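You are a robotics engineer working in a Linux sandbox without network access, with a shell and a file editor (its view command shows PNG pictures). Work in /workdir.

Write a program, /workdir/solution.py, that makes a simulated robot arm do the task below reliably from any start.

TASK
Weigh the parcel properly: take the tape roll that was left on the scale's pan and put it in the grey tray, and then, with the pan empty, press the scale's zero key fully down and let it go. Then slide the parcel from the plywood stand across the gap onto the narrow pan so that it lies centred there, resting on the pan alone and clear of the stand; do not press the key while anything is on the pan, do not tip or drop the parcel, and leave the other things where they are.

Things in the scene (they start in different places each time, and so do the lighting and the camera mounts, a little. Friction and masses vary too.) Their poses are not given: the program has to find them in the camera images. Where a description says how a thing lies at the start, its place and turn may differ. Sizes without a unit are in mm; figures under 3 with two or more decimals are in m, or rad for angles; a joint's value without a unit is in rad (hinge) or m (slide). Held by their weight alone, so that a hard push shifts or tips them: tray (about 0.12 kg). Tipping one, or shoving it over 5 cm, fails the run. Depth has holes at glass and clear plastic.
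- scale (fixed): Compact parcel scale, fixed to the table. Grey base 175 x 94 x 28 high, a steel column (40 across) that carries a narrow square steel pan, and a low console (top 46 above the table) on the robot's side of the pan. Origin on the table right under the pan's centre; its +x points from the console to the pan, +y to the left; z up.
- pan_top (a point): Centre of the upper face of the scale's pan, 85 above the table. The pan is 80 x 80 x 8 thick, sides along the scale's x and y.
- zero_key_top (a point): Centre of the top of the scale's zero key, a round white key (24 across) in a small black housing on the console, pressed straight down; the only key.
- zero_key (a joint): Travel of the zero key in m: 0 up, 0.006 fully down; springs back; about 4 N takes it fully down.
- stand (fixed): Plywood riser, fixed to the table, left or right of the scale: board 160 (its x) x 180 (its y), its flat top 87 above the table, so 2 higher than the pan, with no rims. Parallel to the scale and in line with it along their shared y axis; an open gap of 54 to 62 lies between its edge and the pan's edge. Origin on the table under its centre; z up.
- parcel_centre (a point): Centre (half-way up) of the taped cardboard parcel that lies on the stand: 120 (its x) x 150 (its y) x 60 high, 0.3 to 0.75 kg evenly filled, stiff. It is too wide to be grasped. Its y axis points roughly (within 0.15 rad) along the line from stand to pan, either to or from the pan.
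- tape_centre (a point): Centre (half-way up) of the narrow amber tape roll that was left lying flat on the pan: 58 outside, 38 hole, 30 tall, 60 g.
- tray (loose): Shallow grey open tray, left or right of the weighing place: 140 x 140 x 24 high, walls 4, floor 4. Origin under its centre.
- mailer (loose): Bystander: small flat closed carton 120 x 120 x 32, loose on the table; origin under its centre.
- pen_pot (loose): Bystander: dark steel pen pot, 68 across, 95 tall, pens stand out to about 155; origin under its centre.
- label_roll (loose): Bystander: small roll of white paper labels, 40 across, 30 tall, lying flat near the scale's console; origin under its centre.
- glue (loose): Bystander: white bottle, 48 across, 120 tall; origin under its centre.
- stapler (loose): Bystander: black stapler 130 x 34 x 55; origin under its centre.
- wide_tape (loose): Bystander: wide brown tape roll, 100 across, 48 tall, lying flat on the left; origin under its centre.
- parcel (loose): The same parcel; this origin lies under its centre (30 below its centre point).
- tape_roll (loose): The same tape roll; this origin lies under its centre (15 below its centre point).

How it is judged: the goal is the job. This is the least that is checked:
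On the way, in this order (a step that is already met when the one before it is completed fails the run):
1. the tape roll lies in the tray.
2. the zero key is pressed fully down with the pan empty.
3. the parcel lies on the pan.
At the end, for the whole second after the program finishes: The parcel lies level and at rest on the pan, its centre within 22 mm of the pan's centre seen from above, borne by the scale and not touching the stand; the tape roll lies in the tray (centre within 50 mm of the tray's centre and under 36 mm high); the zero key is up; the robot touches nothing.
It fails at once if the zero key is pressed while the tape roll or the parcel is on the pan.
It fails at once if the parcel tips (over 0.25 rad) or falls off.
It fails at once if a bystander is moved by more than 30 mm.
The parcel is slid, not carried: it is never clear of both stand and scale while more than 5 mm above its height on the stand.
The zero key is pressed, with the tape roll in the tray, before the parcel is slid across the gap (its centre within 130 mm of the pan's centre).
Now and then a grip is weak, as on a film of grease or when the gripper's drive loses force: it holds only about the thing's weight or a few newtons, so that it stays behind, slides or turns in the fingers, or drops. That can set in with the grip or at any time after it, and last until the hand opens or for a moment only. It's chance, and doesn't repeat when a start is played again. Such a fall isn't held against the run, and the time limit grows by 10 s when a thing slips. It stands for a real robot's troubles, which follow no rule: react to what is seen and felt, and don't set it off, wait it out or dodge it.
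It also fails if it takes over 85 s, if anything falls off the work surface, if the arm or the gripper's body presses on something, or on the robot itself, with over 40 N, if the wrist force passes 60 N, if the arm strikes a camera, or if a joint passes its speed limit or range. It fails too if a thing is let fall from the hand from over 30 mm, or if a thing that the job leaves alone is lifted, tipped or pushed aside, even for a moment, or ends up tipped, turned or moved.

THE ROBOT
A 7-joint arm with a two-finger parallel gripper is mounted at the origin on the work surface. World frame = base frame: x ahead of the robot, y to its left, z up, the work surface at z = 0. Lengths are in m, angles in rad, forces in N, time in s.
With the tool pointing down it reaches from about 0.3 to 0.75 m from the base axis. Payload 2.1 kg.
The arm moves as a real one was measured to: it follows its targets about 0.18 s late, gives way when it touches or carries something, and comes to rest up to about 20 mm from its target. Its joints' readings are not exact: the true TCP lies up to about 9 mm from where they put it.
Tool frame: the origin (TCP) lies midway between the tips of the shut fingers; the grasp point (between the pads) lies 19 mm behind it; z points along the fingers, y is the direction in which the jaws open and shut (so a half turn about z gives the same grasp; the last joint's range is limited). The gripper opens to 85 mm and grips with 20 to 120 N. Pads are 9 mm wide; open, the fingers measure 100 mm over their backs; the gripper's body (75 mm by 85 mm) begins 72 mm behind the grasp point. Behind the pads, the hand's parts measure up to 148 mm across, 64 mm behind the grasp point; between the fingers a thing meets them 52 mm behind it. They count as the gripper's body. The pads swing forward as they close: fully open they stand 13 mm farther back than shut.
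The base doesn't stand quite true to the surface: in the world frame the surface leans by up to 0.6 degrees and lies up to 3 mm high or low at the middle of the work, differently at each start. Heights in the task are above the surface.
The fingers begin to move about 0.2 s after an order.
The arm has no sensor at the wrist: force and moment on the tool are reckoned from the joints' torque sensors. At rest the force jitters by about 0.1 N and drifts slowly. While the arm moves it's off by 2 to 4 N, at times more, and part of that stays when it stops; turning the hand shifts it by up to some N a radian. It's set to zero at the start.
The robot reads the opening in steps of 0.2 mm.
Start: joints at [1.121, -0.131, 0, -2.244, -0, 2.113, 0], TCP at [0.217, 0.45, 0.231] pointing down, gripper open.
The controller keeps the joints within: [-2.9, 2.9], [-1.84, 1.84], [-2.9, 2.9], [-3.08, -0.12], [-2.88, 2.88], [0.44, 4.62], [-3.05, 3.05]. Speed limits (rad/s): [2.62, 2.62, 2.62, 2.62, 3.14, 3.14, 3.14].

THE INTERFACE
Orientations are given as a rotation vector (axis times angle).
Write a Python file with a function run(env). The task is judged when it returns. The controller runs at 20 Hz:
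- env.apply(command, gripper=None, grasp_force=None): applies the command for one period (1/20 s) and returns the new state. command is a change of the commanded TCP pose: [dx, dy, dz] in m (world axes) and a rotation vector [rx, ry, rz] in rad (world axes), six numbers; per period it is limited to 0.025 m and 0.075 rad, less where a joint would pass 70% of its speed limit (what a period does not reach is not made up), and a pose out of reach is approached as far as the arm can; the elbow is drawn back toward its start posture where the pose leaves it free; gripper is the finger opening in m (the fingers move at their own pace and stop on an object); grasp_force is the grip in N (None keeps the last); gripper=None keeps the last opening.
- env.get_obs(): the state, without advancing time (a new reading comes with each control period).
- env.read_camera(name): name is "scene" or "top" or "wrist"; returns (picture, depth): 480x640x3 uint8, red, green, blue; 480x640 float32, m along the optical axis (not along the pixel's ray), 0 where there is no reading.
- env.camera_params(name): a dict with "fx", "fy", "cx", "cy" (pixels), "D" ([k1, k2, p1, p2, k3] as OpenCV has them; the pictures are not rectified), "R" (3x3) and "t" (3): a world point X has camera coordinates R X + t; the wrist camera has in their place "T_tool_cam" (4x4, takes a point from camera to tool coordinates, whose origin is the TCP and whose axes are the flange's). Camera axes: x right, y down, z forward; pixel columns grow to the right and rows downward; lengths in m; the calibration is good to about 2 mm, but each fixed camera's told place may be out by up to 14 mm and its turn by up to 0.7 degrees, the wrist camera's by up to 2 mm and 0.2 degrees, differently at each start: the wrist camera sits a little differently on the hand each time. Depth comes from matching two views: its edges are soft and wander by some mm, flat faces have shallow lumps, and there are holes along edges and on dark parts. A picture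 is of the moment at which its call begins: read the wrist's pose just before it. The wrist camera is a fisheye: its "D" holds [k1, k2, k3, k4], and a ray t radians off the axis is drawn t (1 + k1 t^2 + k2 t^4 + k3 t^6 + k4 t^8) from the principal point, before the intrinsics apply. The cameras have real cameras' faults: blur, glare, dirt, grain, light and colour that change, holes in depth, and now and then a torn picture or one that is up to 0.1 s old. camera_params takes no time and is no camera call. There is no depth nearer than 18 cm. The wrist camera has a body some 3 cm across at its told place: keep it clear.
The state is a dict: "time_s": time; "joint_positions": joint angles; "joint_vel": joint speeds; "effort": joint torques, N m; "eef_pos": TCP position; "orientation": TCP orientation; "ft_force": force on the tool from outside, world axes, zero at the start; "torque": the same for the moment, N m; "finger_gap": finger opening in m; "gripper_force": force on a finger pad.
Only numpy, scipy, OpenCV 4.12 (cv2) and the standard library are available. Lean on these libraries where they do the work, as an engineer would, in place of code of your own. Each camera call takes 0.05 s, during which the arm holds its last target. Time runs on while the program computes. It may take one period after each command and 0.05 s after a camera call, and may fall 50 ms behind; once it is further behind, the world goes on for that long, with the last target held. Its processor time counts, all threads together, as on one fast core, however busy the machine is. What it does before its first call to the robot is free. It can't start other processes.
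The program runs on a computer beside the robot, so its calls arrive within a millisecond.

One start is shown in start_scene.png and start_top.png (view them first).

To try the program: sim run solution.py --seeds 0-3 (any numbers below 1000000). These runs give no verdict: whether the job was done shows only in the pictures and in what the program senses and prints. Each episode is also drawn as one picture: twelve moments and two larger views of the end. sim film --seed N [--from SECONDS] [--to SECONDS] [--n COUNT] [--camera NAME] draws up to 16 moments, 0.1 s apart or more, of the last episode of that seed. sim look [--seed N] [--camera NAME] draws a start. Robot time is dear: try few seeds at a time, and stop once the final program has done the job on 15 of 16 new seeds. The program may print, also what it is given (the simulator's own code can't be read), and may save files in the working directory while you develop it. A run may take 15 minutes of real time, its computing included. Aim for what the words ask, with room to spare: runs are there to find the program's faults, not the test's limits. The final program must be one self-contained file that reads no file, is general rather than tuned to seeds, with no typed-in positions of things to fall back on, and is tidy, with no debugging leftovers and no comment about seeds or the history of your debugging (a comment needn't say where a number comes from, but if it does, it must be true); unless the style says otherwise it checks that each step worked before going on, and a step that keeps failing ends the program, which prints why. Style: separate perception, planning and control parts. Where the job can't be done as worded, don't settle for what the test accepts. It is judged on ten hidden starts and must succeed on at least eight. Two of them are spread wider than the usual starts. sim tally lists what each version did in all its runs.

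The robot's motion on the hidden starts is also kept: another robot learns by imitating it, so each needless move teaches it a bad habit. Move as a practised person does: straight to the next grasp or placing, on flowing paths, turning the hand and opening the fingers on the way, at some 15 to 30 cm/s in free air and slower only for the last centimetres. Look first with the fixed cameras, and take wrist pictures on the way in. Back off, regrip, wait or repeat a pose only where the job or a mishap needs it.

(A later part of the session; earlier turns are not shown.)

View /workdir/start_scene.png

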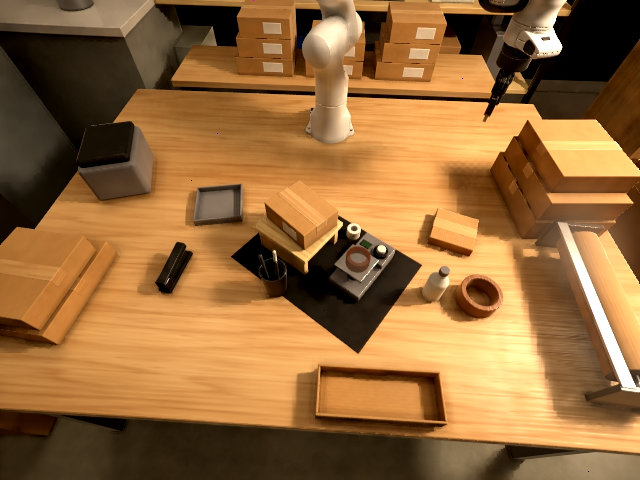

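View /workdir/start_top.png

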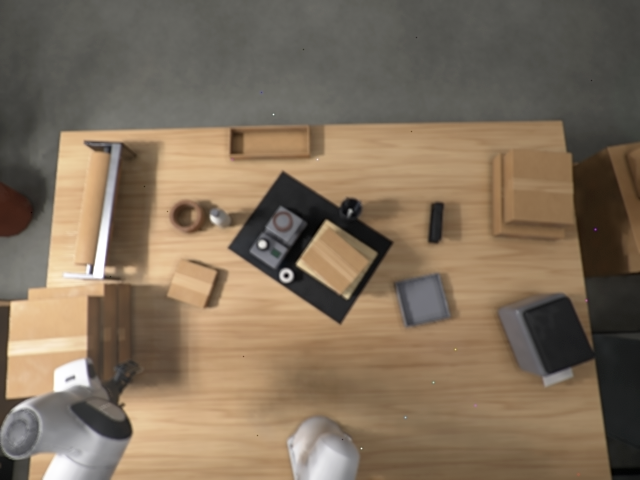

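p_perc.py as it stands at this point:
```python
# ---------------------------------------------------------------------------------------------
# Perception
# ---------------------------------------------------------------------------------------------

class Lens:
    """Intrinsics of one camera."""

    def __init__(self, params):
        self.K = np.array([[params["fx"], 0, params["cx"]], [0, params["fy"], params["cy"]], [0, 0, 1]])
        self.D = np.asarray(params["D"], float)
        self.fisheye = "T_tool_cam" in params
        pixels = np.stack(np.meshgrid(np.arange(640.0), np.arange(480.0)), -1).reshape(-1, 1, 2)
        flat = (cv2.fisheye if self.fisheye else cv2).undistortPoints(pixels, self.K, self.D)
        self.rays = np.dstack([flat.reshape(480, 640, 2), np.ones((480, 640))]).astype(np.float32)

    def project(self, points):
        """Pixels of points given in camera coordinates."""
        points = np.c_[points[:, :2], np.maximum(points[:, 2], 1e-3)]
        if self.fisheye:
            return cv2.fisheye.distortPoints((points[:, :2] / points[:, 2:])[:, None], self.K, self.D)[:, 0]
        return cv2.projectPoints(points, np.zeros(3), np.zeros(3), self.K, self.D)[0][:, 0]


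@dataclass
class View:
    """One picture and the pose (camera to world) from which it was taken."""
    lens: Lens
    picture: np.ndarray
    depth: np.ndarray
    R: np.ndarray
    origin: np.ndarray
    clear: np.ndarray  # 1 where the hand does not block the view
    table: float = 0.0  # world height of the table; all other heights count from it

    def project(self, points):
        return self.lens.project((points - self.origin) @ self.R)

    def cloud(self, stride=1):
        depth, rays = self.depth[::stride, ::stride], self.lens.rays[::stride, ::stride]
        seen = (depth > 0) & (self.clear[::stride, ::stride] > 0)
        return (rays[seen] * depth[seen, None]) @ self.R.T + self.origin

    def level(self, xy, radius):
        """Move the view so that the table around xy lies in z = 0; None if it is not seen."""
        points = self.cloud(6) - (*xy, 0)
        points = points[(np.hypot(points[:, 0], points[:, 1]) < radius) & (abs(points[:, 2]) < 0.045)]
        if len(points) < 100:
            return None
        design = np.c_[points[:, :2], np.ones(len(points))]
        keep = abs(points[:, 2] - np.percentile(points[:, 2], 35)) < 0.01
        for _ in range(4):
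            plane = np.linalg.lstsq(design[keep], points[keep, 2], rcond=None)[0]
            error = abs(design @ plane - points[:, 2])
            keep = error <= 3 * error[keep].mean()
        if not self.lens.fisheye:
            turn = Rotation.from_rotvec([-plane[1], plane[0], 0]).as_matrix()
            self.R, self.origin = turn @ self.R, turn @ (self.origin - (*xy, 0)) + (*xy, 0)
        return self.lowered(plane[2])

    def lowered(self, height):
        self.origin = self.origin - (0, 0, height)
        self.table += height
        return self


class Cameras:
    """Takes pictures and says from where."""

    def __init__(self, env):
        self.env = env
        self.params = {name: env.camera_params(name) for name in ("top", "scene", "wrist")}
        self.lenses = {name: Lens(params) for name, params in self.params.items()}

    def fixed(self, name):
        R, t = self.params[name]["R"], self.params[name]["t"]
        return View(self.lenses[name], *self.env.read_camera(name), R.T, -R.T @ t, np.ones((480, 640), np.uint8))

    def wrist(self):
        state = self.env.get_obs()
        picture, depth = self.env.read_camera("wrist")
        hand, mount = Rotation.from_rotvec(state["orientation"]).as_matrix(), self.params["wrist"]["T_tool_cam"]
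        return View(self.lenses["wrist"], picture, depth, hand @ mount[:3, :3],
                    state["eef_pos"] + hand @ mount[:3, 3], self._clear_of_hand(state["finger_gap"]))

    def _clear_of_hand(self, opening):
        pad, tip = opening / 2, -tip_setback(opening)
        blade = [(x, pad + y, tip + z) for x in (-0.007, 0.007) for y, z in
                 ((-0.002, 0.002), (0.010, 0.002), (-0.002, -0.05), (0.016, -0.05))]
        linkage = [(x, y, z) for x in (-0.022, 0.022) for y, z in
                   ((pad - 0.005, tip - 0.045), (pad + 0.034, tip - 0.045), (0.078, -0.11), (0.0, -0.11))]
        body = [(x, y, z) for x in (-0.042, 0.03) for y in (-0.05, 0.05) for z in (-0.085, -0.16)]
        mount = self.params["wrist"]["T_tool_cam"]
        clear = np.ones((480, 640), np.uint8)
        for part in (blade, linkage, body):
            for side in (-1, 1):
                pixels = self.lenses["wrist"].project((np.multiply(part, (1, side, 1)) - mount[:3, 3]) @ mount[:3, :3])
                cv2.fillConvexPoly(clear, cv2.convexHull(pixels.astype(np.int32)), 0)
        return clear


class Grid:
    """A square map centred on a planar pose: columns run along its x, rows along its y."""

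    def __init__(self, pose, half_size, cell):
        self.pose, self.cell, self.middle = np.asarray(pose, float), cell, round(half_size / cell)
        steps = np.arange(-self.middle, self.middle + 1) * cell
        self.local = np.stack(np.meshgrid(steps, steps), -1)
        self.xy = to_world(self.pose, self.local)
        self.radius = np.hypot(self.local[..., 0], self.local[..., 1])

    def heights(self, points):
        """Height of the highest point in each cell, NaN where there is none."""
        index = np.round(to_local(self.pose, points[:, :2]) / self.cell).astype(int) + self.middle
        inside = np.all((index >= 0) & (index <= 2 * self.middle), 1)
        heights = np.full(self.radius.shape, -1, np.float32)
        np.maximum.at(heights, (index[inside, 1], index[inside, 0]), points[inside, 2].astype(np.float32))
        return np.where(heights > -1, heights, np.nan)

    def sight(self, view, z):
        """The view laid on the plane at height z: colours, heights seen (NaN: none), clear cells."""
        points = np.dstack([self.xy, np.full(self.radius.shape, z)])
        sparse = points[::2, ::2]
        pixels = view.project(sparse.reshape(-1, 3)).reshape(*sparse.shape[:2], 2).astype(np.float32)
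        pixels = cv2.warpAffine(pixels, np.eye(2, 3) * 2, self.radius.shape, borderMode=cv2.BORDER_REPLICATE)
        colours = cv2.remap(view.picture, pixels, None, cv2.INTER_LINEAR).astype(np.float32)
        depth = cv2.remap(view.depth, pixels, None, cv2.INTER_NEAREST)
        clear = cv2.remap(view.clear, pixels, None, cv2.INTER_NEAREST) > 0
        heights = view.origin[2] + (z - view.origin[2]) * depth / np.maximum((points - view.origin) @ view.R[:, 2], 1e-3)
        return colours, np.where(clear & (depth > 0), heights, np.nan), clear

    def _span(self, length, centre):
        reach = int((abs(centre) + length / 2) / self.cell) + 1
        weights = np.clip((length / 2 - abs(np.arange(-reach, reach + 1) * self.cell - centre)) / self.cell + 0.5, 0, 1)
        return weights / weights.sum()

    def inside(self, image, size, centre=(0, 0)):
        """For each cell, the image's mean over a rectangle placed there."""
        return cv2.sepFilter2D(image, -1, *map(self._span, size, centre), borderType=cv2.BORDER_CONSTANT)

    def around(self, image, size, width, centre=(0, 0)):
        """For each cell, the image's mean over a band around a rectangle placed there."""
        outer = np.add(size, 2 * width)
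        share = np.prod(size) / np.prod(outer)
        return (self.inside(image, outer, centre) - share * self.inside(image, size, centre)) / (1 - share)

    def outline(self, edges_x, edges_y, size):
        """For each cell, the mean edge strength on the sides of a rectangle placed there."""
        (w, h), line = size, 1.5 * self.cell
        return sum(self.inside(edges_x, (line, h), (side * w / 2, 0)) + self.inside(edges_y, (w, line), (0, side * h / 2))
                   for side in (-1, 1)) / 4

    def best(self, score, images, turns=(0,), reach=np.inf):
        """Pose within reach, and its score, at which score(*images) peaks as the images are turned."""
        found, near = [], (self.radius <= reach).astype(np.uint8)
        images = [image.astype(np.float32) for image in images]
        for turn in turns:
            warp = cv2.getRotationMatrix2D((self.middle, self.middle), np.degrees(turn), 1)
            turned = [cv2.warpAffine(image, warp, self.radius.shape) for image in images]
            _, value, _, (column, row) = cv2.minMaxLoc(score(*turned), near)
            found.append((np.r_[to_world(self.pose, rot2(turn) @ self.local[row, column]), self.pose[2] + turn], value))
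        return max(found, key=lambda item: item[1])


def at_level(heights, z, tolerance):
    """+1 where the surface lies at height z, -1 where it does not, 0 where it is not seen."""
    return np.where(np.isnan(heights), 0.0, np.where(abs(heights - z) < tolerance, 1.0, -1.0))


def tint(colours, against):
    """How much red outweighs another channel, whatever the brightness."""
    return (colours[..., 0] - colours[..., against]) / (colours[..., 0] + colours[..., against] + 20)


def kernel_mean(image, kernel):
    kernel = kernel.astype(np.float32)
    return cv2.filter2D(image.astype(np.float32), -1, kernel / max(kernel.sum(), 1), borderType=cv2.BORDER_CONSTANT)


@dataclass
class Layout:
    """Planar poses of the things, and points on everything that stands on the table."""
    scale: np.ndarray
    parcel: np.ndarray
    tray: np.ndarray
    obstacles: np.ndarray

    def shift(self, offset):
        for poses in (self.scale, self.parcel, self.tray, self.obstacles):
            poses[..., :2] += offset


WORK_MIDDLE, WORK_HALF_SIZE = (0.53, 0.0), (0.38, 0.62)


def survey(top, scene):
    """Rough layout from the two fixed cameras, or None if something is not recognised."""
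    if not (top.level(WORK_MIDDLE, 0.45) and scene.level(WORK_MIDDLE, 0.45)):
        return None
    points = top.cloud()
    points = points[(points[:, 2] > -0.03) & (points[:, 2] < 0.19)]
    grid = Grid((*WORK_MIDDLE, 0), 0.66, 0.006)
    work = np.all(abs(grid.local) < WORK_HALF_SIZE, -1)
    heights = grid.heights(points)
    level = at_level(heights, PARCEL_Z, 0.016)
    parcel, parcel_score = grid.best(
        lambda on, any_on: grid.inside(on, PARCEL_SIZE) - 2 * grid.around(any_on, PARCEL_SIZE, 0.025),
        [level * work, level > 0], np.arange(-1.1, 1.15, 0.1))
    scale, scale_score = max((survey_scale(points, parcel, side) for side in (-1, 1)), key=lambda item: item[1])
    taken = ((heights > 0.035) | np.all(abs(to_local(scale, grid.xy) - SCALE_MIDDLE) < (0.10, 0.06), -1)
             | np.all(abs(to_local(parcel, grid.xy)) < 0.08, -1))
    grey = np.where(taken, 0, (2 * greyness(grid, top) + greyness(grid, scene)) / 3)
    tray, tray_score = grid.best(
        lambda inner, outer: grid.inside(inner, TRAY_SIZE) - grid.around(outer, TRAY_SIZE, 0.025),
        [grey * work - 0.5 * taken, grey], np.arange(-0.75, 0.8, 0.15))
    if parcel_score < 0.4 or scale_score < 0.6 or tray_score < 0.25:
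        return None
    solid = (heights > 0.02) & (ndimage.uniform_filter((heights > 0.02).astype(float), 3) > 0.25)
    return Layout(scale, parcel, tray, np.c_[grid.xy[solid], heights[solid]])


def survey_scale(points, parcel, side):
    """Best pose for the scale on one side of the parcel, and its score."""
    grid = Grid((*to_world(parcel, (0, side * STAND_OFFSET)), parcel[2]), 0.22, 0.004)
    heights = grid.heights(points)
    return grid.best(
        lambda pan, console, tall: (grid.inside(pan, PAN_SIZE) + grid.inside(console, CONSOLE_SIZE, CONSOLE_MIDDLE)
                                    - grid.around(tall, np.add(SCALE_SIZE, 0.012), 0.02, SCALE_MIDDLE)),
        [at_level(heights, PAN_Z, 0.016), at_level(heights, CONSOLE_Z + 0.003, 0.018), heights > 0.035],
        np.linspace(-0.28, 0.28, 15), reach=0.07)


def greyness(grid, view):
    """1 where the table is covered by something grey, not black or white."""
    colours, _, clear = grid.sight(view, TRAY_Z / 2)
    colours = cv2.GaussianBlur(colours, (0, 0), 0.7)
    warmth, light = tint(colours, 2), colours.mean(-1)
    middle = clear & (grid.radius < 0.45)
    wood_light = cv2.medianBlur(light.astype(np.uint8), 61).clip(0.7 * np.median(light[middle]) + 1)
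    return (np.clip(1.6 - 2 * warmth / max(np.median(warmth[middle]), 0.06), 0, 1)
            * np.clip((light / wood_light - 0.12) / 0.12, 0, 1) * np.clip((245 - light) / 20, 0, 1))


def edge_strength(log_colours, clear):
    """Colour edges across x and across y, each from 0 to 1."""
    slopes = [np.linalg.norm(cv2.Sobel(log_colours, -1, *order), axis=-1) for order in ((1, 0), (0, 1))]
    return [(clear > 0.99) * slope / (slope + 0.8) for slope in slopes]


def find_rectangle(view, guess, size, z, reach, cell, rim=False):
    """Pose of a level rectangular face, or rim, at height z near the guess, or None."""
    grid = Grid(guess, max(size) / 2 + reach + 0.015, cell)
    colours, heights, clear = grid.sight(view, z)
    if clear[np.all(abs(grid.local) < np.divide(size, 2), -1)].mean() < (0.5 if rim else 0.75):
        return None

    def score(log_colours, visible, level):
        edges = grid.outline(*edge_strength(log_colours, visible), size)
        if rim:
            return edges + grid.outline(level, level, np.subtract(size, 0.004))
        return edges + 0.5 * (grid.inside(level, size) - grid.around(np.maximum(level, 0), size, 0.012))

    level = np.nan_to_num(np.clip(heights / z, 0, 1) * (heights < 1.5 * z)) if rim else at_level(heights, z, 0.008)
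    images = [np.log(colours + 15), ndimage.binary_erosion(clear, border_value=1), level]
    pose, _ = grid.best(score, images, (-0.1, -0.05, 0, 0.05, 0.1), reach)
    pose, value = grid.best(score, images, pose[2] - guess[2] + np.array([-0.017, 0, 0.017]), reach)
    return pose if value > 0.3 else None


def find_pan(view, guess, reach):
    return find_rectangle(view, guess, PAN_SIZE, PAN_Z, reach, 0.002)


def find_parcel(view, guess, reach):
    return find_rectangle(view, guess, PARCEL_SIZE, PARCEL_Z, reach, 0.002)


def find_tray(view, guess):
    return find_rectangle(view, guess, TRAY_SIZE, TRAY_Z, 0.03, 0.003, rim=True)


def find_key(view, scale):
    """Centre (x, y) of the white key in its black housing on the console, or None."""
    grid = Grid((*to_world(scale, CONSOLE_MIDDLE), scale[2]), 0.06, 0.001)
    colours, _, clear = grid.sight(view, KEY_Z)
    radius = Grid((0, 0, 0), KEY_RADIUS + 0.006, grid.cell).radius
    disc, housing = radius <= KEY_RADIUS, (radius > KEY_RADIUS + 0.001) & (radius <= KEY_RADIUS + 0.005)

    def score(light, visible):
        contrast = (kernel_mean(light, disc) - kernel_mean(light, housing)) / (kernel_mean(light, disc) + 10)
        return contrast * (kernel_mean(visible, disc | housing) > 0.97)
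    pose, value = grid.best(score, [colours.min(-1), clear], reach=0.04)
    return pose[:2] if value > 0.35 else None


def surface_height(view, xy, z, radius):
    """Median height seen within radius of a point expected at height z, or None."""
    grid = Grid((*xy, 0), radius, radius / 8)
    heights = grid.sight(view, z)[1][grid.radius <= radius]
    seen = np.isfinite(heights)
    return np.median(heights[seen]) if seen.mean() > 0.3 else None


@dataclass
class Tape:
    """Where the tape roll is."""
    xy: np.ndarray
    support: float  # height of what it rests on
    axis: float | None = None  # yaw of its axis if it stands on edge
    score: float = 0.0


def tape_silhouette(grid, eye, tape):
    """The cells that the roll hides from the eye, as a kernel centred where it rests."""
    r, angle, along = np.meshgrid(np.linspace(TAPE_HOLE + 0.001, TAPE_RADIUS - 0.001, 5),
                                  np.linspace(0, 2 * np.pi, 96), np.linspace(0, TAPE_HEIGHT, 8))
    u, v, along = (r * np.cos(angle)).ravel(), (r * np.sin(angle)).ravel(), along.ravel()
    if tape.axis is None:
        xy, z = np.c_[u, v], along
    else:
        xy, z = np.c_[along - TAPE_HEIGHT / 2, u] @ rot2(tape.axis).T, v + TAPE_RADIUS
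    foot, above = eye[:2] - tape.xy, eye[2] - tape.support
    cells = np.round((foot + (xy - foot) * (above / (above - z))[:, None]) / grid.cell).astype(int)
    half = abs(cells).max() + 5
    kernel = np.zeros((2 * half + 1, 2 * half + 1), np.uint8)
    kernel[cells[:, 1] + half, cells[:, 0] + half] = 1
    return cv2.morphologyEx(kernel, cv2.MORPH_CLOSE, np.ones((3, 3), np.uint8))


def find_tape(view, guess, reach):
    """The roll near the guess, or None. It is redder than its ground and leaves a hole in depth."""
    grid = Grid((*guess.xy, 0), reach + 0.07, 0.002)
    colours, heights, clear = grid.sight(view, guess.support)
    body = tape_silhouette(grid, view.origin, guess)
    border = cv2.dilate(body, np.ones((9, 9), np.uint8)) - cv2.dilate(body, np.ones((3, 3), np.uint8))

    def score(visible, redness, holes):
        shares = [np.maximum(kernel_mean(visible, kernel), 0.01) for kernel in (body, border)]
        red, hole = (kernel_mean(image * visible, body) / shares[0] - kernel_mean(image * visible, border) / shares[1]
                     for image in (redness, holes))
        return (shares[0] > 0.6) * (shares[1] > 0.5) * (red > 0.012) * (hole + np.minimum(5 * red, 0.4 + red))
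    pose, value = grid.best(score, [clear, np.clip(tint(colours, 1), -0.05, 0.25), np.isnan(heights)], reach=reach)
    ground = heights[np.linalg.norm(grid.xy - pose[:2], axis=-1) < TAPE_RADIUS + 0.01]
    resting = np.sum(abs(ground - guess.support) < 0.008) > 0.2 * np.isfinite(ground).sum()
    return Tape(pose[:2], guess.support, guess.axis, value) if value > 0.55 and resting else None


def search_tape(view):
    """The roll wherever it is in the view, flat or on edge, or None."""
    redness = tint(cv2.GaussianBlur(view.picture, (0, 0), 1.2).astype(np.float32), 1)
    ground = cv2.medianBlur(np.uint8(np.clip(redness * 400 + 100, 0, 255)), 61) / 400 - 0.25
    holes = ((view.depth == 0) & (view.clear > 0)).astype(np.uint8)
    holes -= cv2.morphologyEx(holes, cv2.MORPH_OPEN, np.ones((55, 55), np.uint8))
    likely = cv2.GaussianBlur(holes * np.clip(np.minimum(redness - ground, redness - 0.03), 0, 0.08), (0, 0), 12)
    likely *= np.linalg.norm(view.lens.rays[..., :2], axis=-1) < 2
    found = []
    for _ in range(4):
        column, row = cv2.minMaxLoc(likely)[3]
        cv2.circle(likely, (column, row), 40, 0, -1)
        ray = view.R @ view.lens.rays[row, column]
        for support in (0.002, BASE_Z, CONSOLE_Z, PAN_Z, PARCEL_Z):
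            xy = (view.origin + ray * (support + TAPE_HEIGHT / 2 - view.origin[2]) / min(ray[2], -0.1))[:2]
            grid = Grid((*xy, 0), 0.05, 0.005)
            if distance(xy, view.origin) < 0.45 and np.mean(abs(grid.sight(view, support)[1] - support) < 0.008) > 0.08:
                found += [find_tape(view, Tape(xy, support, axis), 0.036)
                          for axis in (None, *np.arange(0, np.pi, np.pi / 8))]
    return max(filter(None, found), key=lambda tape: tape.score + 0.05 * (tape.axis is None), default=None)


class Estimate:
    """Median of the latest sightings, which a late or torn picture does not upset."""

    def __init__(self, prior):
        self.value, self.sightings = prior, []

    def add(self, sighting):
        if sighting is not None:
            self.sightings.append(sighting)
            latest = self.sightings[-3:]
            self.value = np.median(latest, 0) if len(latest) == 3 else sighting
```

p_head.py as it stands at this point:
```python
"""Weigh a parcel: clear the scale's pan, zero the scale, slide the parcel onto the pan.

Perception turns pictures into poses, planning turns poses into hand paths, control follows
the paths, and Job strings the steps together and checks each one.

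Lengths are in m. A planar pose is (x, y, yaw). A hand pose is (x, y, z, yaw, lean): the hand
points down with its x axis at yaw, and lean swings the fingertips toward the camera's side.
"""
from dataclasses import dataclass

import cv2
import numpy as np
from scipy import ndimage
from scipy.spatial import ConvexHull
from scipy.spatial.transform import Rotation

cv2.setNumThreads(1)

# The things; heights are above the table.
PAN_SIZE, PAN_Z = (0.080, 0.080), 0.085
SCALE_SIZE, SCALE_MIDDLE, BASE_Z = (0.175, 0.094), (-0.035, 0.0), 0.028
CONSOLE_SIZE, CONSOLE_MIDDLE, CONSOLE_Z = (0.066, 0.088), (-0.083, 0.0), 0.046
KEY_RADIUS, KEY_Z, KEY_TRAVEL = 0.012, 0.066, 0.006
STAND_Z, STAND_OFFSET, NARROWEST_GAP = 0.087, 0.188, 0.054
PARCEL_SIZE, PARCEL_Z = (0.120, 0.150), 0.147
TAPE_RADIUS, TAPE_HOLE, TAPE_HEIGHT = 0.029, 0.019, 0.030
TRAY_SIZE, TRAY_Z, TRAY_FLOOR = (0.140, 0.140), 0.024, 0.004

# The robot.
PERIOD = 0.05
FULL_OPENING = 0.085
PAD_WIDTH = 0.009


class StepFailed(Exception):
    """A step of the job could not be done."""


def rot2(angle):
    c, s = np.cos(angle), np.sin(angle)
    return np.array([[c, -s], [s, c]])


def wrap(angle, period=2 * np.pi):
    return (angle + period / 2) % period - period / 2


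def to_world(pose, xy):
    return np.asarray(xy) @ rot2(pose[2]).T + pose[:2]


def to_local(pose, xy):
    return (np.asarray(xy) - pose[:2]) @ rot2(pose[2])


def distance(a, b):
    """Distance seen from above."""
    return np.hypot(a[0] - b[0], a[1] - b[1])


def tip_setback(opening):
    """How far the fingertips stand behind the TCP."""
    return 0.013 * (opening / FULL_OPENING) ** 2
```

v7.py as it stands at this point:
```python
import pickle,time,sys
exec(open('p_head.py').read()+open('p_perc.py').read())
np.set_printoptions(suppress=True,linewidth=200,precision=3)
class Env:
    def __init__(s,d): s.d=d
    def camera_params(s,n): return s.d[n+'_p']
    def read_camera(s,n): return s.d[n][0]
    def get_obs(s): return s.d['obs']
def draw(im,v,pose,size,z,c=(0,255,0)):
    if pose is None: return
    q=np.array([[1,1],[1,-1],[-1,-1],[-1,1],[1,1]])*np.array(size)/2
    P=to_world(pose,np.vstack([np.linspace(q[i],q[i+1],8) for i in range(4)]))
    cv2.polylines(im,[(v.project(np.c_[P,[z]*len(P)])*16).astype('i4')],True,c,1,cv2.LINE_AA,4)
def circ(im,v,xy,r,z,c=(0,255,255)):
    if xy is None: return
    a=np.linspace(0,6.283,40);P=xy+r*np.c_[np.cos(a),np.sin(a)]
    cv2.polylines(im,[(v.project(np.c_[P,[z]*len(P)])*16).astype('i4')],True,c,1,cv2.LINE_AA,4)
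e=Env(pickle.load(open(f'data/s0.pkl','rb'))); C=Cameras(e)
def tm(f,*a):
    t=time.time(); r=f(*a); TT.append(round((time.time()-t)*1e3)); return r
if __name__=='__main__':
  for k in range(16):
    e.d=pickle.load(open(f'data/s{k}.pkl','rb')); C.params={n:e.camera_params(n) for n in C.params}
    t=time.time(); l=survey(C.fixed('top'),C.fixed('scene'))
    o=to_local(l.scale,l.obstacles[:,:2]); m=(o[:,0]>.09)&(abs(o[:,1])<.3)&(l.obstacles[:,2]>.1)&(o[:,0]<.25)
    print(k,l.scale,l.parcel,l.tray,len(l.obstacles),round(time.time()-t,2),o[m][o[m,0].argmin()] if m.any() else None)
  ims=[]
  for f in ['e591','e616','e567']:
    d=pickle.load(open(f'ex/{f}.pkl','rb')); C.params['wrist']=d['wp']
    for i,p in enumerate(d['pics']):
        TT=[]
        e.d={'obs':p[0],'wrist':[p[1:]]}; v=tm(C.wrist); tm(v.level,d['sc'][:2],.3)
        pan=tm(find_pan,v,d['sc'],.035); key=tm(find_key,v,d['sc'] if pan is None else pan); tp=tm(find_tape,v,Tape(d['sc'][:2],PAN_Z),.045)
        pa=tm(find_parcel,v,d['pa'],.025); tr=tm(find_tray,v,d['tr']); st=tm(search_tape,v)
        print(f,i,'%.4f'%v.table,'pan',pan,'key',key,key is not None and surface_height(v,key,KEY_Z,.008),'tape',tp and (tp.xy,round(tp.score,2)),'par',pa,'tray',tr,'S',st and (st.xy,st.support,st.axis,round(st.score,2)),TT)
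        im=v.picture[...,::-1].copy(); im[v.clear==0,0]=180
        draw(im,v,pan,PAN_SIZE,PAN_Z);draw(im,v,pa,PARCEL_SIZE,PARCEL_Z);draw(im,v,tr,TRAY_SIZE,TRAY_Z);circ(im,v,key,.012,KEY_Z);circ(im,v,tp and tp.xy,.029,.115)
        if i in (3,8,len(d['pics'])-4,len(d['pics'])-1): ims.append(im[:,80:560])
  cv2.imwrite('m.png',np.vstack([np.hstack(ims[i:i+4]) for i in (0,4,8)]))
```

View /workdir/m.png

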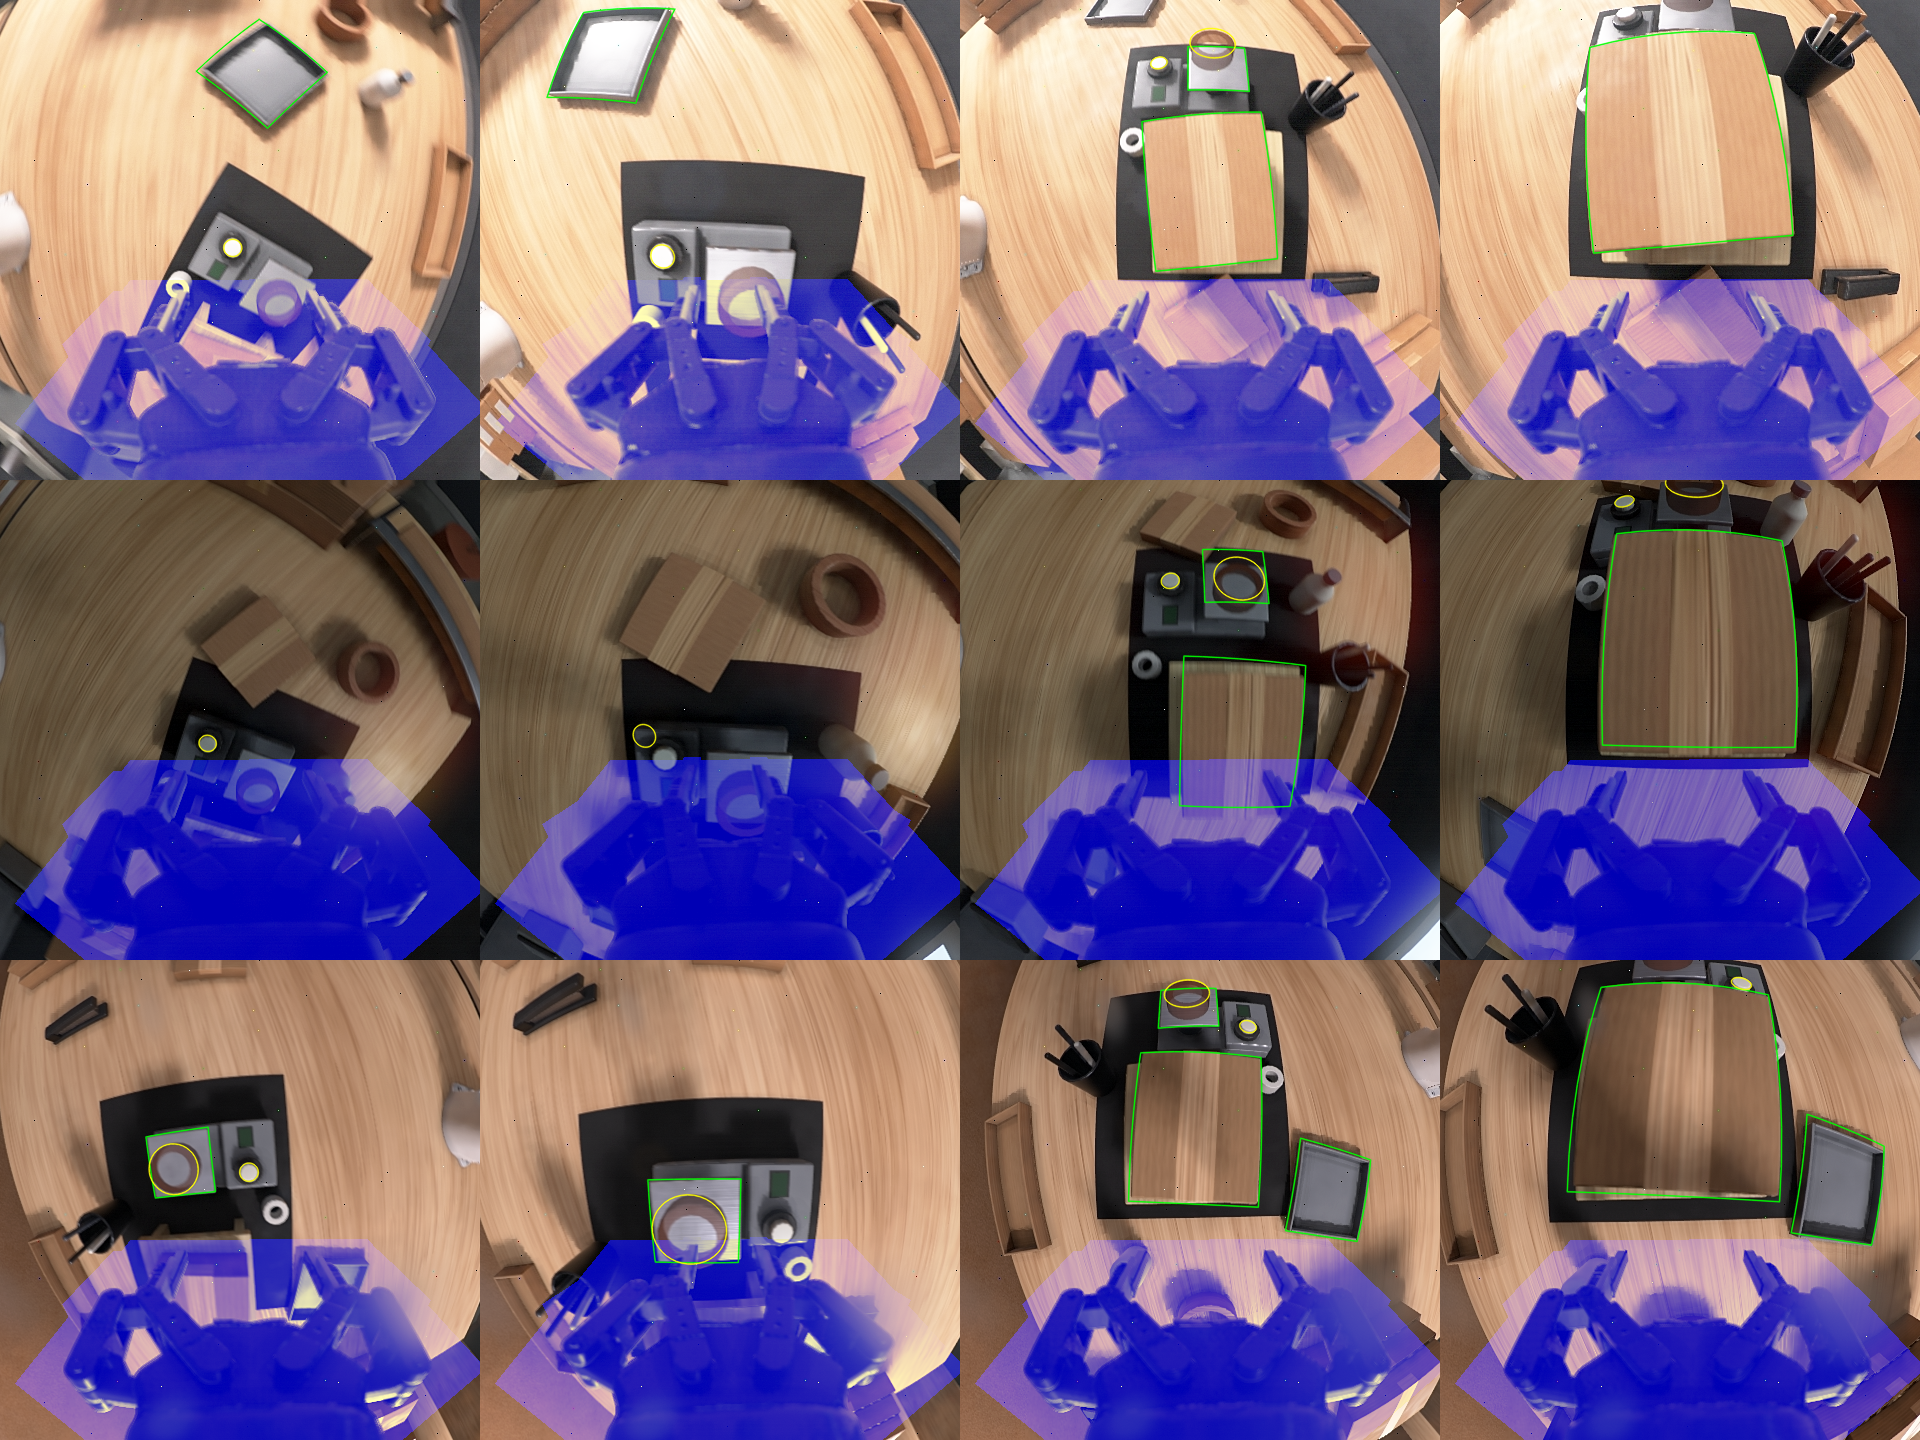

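```bash
cd /workdir; python3 - <<'E'
s=open('p_perc.py').read()
a=s.index("        blade = [(x"); b=s.index("        mount = self.params[\"wrist\"][\"T_tool_cam\"]\n        clear")
s=s[:a]+'''        blade = [(x, pad + y, tip + z) for x in (-0.007, 0.007) for y, z in
                 ((-0.002, 0.002), (0.008, 0.002), (-0.002, -0.05), (0.016, -0.05))]
        linkage = [(x, y, z) for x in (-0.012, 0.03) for y, z in
                   ((pad - 0.002, tip - 0.05), (pad + 0.028, tip - 0.05), (0.078, -0.11), (0.005, -0.09))]
        body = [(x, y, z) for x, z in ((-0.012, -0.092), (0.0, -0.17)) for y in (0.0, 0.05)]
'''+s[b:]
s=s.replace('''    def project(self, points):
        return self.lens.project((points - self.origin) @ self.R)
''','''    def project(self, points):
        return self.lens.project((points - self.origin) @ self.R)

    def holes(self):
        """1 where depth is missing, and 1 where that tells something: outside the hand's stereo shadow."""
        telling = cv2.erode(self.clear, np.ones((5, 55), np.uint8), anchor=(4, 2))
        return (self.depth == 0) * telling, telling
''')
s=s.replace('''    def sight(self, view, z):
        """The view laid on the plane at height z: colours, heights seen (NaN: none), clear cells."""
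        points = np.dstack([self.xy, np.full(self.radius.shape, z)])
        sparse = points[::2, ::2]
        pixels = view.project(sparse.reshape(-1, 3)).reshape(*sparse.shape[:2], 2).astype(np.float32)
        pixels = cv2.warpAffine(pixels, np.eye(2, 3) * 2, self.radius.shape, borderMode=cv2.BORDER_REPLICATE)
        colours = cv2.remap(view.picture, pixels, None, cv2.INTER_LINEAR).astype(np.float32)
        depth = cv2.remap(view.depth, pixels, None, cv2.INTER_NEAREST)
        clear = cv2.remap(view.clear, pixels, None, cv2.INTER_NEAREST) > 0
''','''    def sight(self, view, z, *masks):
        """The view laid on the plane at height z: colours, heights seen (NaN: none), clear cells, masks."""
        points = np.dstack([self.xy, np.full(self.radius.shape, z)])
        sparse = points[::2, ::2]
        pixels = view.project(sparse.reshape(-1, 3)).reshape(*sparse.shape[:2], 2).astype(np.float32)
        pixels = cv2.warpAffine(pixels, np.eye(2, 3) * 2, self.radius.shape, borderMode=cv2.BORDER_REPLICATE)
        colours = cv2.remap(view.picture, pixels, None, cv2.INTER_LINEAR).astype(np.float32)
        depth, clear, *masks = (cv2.remap(image, pixels, None, cv2.INTER_NEAREST)
                                for image in (view.depth, view.clear, *masks))
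        clear = clear > 0
''').replace("np.nan), clear\n","np.nan), clear, *masks\n")
s=s.replace('''    colours, heights, clear = grid.sight(view, guess.support)
''','''    colours, heights, clear, holes, telling = grid.sight(view, guess.support, *view.holes())
''')
a=s.index("    def score(visible, redness, holes)"); b=s.index("    ground = heights[np.linalg")
s=s[:a]+'''    def contrast(image, valid, least_share):
        shares = [np.maximum(kernel_mean(valid, kernel), 0.01) for kernel in (body, border)]
        means = [kernel_mean(image * valid, kernel) / share for kernel, share in zip((body, border), shares)]
        return (means[0] - means[1]) * (np.minimum(*shares) > least_share)

    red, hole = contrast(np.clip(tint(colours, 1), -0.05, 0.25), clear, 0.6), contrast(holes, telling, 0.3)
    pose, value = grid.best(lambda score: score, [(red > 0.012) * (hole + np.minimum(5 * red, 0.4 + red))], reach=reach)
'''+s[b:]
s=s.replace("holes = ((view.depth == 0) & (view.clear > 0)).astype(np.uint8)","holes = view.holes()[0]")
s=s.replace("    return pose[:2] if value > 0.35 else None","    top = surface_height(view, pose[:2], KEY_Z, KEY_RADIUS)\n    return pose[:2] if value > 0.35 and (top is None or abs(top - KEY_Z) < 0.006) else None")
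open('p_perc.py','w').write(s)
E
sed -i 's/0.012, 0.066, 0.006/0.012, 0.067, 0.006/' p_head.py
sed -i 's/st=tm(search_tape,v)/st=None/; s/for k in range(16)/for k in range(0)/; s/,.tray.,tr,.S.,st and.*,TT)/,TT)/; s/key is not None and surface_height(v,key,KEY_Z,.008),//' v7.py
OMP_NUM_THREADS=1 python3 -m cProfile -s tottime v7.py | head -75
```

View /workdir/m.png

```text
e591 0 0.0135 pan None key None tape None par None [1, 10, 2, 27, 59, 48, 26]
e591 1 0.0114 pan None key [0.521 0.036] tape None par None [1, 2, 2, 26, 57, 3, 26]
e591 2 0.0099 pan None key [0.52  0.031] tape None par None [1, 2, 2, 26, 54, 3, 25]
e591 3 0.0089 pan [ 0.587 -0.028 -0.4  ] key [0.52  0.027] tape None par None [0, 2, 29, 27, 52, 3, 24]
e591 4 0.0083 pan [ 0.586 -0.03  -0.417] key [0.518 0.026] tape (array([ 0.585, -0.035]), 1.13) par None [0, 2, 26, 26, 51, 3, 24]
e591 5 0.0080 pan [ 0.585 -0.03  -0.433] key [0.518 0.026] tape (array([ 0.583, -0.035]), 0.89) par None [0, 2, 25, 26, 53, 3, 24]
e591 6 0.0080 pan [ 0.585 -0.03  -0.433] key [0.518 0.026] tape (array([ 0.585, -0.035]), 1.06) par None [0, 2, 26, 27, 55, 3, 26]
e591 7 0.0080 pan [ 0.586 -0.028 -0.433] key [0.519 0.027] tape (array([ 0.583, -0.033]), 1.13) par None [0, 3, 28, 26, 54, 3, 26]
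e591 8 0.0082 pan [ 0.587 -0.028 -0.4  ] key [0.519 0.029] tape None par None [1, 2, 28, 27, 56, 3, 25]
e591 9 0.0085 pan [ 0.587 -0.026 -0.4  ] key None tape (array([ 0.587, -0.007]), 1.07) par None [1, 2, 27, 27, 56, 3, 26]
e591 10 0.0086 pan [ 0.587 -0.028 -0.4  ] key [0.518 0.028] tape (array([ 0.587, -0.007]), 1.01) par None [1, 2, 29, 28, 54, 3, 26]
e591 11 0.0051 pan [ 0.583 -0.031 -0.433] key [0.514 0.023] tape (array([ 0.581, -0.007]), 1.09) par None [1, 2, 27, 27, 54, 3, 25]
e591 12 0.0030 pan [ 0.58  -0.032 -0.433] key [0.512 0.023] tape (array([ 0.581, -0.007]), 1.07) par [ 0.494 -0.19  -0.333] [1, 2, 26, 26, 53, 47, 2]
e591 13 0.0021 pan [ 0.577 -0.035 -0.4  ] key [0.51 0.02] tape (array([ 0.579, -0.011]), 1.0) par [ 0.491 -0.193 -0.317] [1, 2, 21, 18, 40, 32, 1]
e591 14 0.0011 pan [ 0.578 -0.031 -0.433] key [0.51  0.025] tape (array([ 0.577, -0.007]), 0.96) par [ 0.492 -0.189 -0.333] [0, 1, 17, 18, 39, 31, 1]
e591 15 -0.0095 pan [ 0.575 -0.034 -0.4  ] key [0.509 0.023] tape (array([ 0.579, -0.007]), 1.07) par [ 0.492 -0.189 -0.317] [0, 1, 17, 18, 41, 43, 2]
e591 16 0.0011 pan None key None tape None par [ 0.493 -0.188 -0.317] [1, 2, 2, 28, 64, 53, 2]
e616 0 0.0088 pan None key None tape None par None [1, 2, 1, 19, 48, 2, 20]
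e616 1 0.0082 pan None key None tape None par None [0, 2, 1, 20, 40, 2, 17]
e616 2 0.0068 pan [0.633 0.23  0.36 ] key [0.546 0.217] tape None par None [0, 1, 18, 18, 38, 2, 20]
e616 3 0.0061 pan [0.632 0.225 0.36 ] key [0.546 0.216] tape (array([0.634, 0.216]), 1.25) par None [0, 2, 18, 19, 41, 2, 1]
e616 4 0.0056 pan [0.632 0.225 0.36 ] key [0.546 0.215] tape (array([0.634, 0.216]), 1.31) par None [0, 2, 22, 24, 40, 2, 1]
e616 5 0.0053 pan [0.631 0.225 0.327] key [0.546 0.215] tape (array([0.632, 0.214]), 1.23) par None [0, 2, 26, 25, 48, 3, 2]
e616 6 0.0052 pan [0.631 0.225 0.327] key [0.545 0.216] tape (array([0.632, 0.214]), 1.2) par None [0, 2, 24, 26, 54, 3, 2]
e616 7 0.0052 pan [0.632 0.225 0.343] key [0.545 0.217] tape (array([0.634, 0.216]), 1.24) par None [1, 3, 32, 22, 42, 2, 1]
e616 8 0.0053 pan [0.632 0.225 0.36 ] key [0.545 0.218] tape None par None [0, 2, 18, 21, 40, 2, 1]
e616 9 0.0056 pan [0.632 0.225 0.36 ] key None tape None par None [0, 2, 20, 20, 42, 2, 1]
e616 10 0.0056 pan [0.632 0.225 0.36 ] key [0.543 0.224] tape (array([0.634, 0.216]), 1.12) par None [1, 2, 22, 20, 42, 2, 1]
e616 11 0.0015 pan [0.628 0.224 0.36 ] key [0.543 0.211] tape (array([0.63 , 0.214]), 0.91) par None [0, 1, 18, 18, 38, 2, 1]
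e616 12 0.0009 pan [0.626 0.231 0.377] key [0.548 0.203] tape (array([0.632, 0.214]), 0.72) par [0.69  0.047 0.333] [0, 2, 21, 23, 56, 49, 2]
e616 13 -0.0030 pan [0.625 0.223 0.327] key [0.541 0.21 ] tape (array([0.628, 0.216]), 1.19) par [0.687 0.046 0.317] [1, 2, 30, 29, 56, 35, 1]
e616 14 -0.0030 pan [0.626 0.223 0.343] key [0.542 0.21 ] tape (array([0.628, 0.214]), 1.16) par [0.686 0.046 0.333] [0, 1, 21, 20, 41, 32, 1]
e616 15 -0.0035 pan None key [0.54  0.213] tape (array([0.626, 0.218]), 1.26) par [0.688 0.047 0.333] [0, 1, 1, 20, 49, 33, 19]
e567 0 0.0103 pan [ 0.572 -0.037 -0.167] key [ 0.493 -0.001] tape (array([ 0.575, -0.036]), 1.17) par [ 0.593  0.156 -0.233] [1, 1, 18, 18, 45, 32, 19]
e567 1 0.0094 pan [ 0.584 -0.053 -0.15 ] key [ 0.503 -0.016] tape (array([ 0.587, -0.052]), 1.16) par None [0, 2, 19, 19, 49, 3, 24]
e567 2 0.0086 pan [ 0.571 -0.041 -0.167] key [ 0.492 -0.006] tape (array([ 0.575, -0.038]), 1.09) par None [1, 2, 28, 23, 44, 2, 1]
e567 3 0.0078 pan [ 0.571 -0.043 -0.15 ] key [ 0.491 -0.008] tape (array([ 0.573, -0.04 ]), 1.01) par None [0, 2, 21, 19, 39, 2, 1]
e567 4 0.0073 pan [ 0.571 -0.043 -0.167] key [ 0.491 -0.008] tape (array([ 0.571, -0.04 ]), 1.05) par None [0, 2, 18, 20, 39, 2, 2]
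e567 5 0.0071 pan [ 0.571 -0.043 -0.167] key [ 0.491 -0.009] tape (array([ 0.571, -0.04 ]), 1.11) par None [0, 1, 19, 18, 37, 2, 1]
e567 6 0.0069 pan [ 0.571 -0.043 -0.167] key [ 0.491 -0.008] tape (array([ 0.571, -0.038]), 1.04) par None [0, 1, 18, 20, 40, 2, 1]
e567 7 0.0067 pan [ 0.569 -0.043 -0.167] key None tape (array([ 0.571, -0.038]), 1.11) par None [0, 2, 20, 26, 56, 3, 2]
e567 8 0.0067 pan [ 0.569 -0.041 -0.2  ] key [ 0.491 -0.005] tape (array([ 0.573, -0.038]), 1.25) par None [1, 3, 26, 27, 56, 3, 2]
e567 9 0.0069 pan [ 0.569 -0.041 -0.15 ] key [ 0.489 -0.009] tape (array([ 0.573, -0.036]), 1.24) par None [1, 3, 26, 28, 55, 3, 2]
e567 10 0.0077 pan [ 0.569 -0.041 -0.167] key [ 0.491 -0.008] tape (array([ 0.573, -0.04 ]), 1.09) par None [1, 2, 29, 22, 47, 3, 2]
e567 11 0.0093 pan [ 0.574 -0.037 -0.183] key [ 0.495 -0.002] tape (array([ 0.575, -0.038]), 1.0) par None [0, 2, 28, 26, 60, 4, 2]
e567 12 0.0099 pan [ 0.575 -0.036 -0.2  ] key [0.496 0.001] tape (array([ 0.577, -0.038]), 1.16) par [ 0.596  0.151 -0.217] [1, 2, 32, 30, 52, 46, 27]
e567 13 0.0102 pan [ 0.576 -0.038 -0.167] key [0.497 0.001] tape (array([ 0.577, -0.038]), 1.19) par [ 0.599  0.156 -0.233] [1, 2, 30, 29, 63, 52, 31]
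e567 14 0.0100 pan [ 0.575 -0.036 -0.2  ] key [0.498 0.002] tape (array([ 0.577, -0.038]), 1.2) par [ 0.599  0.156 -0.233] [1, 2, 31, 29, 65, 48, 25]
e567 15 0.0096 pan [ 0.575 -0.032 -0.183] key [0.498 0.004] tape (array([ 0.575, -0.038]), 1.34) par [ 0.602  0.158 -0.217] [1, 2, 28, 27, 65, 54, 31]
e567 16 0.0093 pan None key [0.496 0.002] tape None par [ 0.6    0.158 -0.233] [1, 2, 2, 28, 70, 54, 33]
         821885 function calls (805467 primitive calls) in 8.233 seconds

   Ordered by: internal time

   ncalls  tottime  percall  cumtime  percall filename:lineno(function)
      600    3.133    0.005    3.133    0.005 {filter2D}
     4720    0.961    0.000    0.961    0.000 {sepFilter2D}
        4    0.509    0.127    0.509    0.127 {built-in method _pickle.load}
    14131    0.350    0.000    0.350    0.000 {method 'reduce' of 'numpy.ufunc' objects}
     2394    0.232    0.000    0.232    0.000 {warpAffine}
        1    0.167    0.167    0.167    0.167 {imwrite}
     9440    0.157    0.000    0.328    0.000 <string>:202(_span)
      990    0.108    0.000    0.108    0.000 {method 'copy' of 'numpy.ndarray' objects}
     4463    0.105    0.000    0.105    0.000 {method 'astype' of 'numpy.ndarray' objects}
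      303    0.097    0.000    0.100    0.000 _shape_base_impl.py:676(dstack)
        2    0.094    0.047    0.094    0.047 {undistortPoints}
      300    0.091    0.000    0.332    0.001 <string>:189(sight)
        1    0.074    0.074    8.260    8.260 v7.py:1(<module>)
    67/64    0.070    0.001    0.076    0.001 {built-in method _imp.create_dynamic}
     1228    0.067    0.000    0.076    0.000 <string>:48(to_world)
     1000    0.064    0.000    0.064    0.000 {remap}
      380    0.062    0.000    0.062    0.000 {built-in method marshal.loads}
     1851    0.056    0.000    0.075    0.000 _index_tricks_impl.py:344(__getitem__)
      350    0.044    0.000    0.172    0.000 <string>:174(__init__)
     1296    0.044    0.000    0.044    0.000 {Sobel}
```

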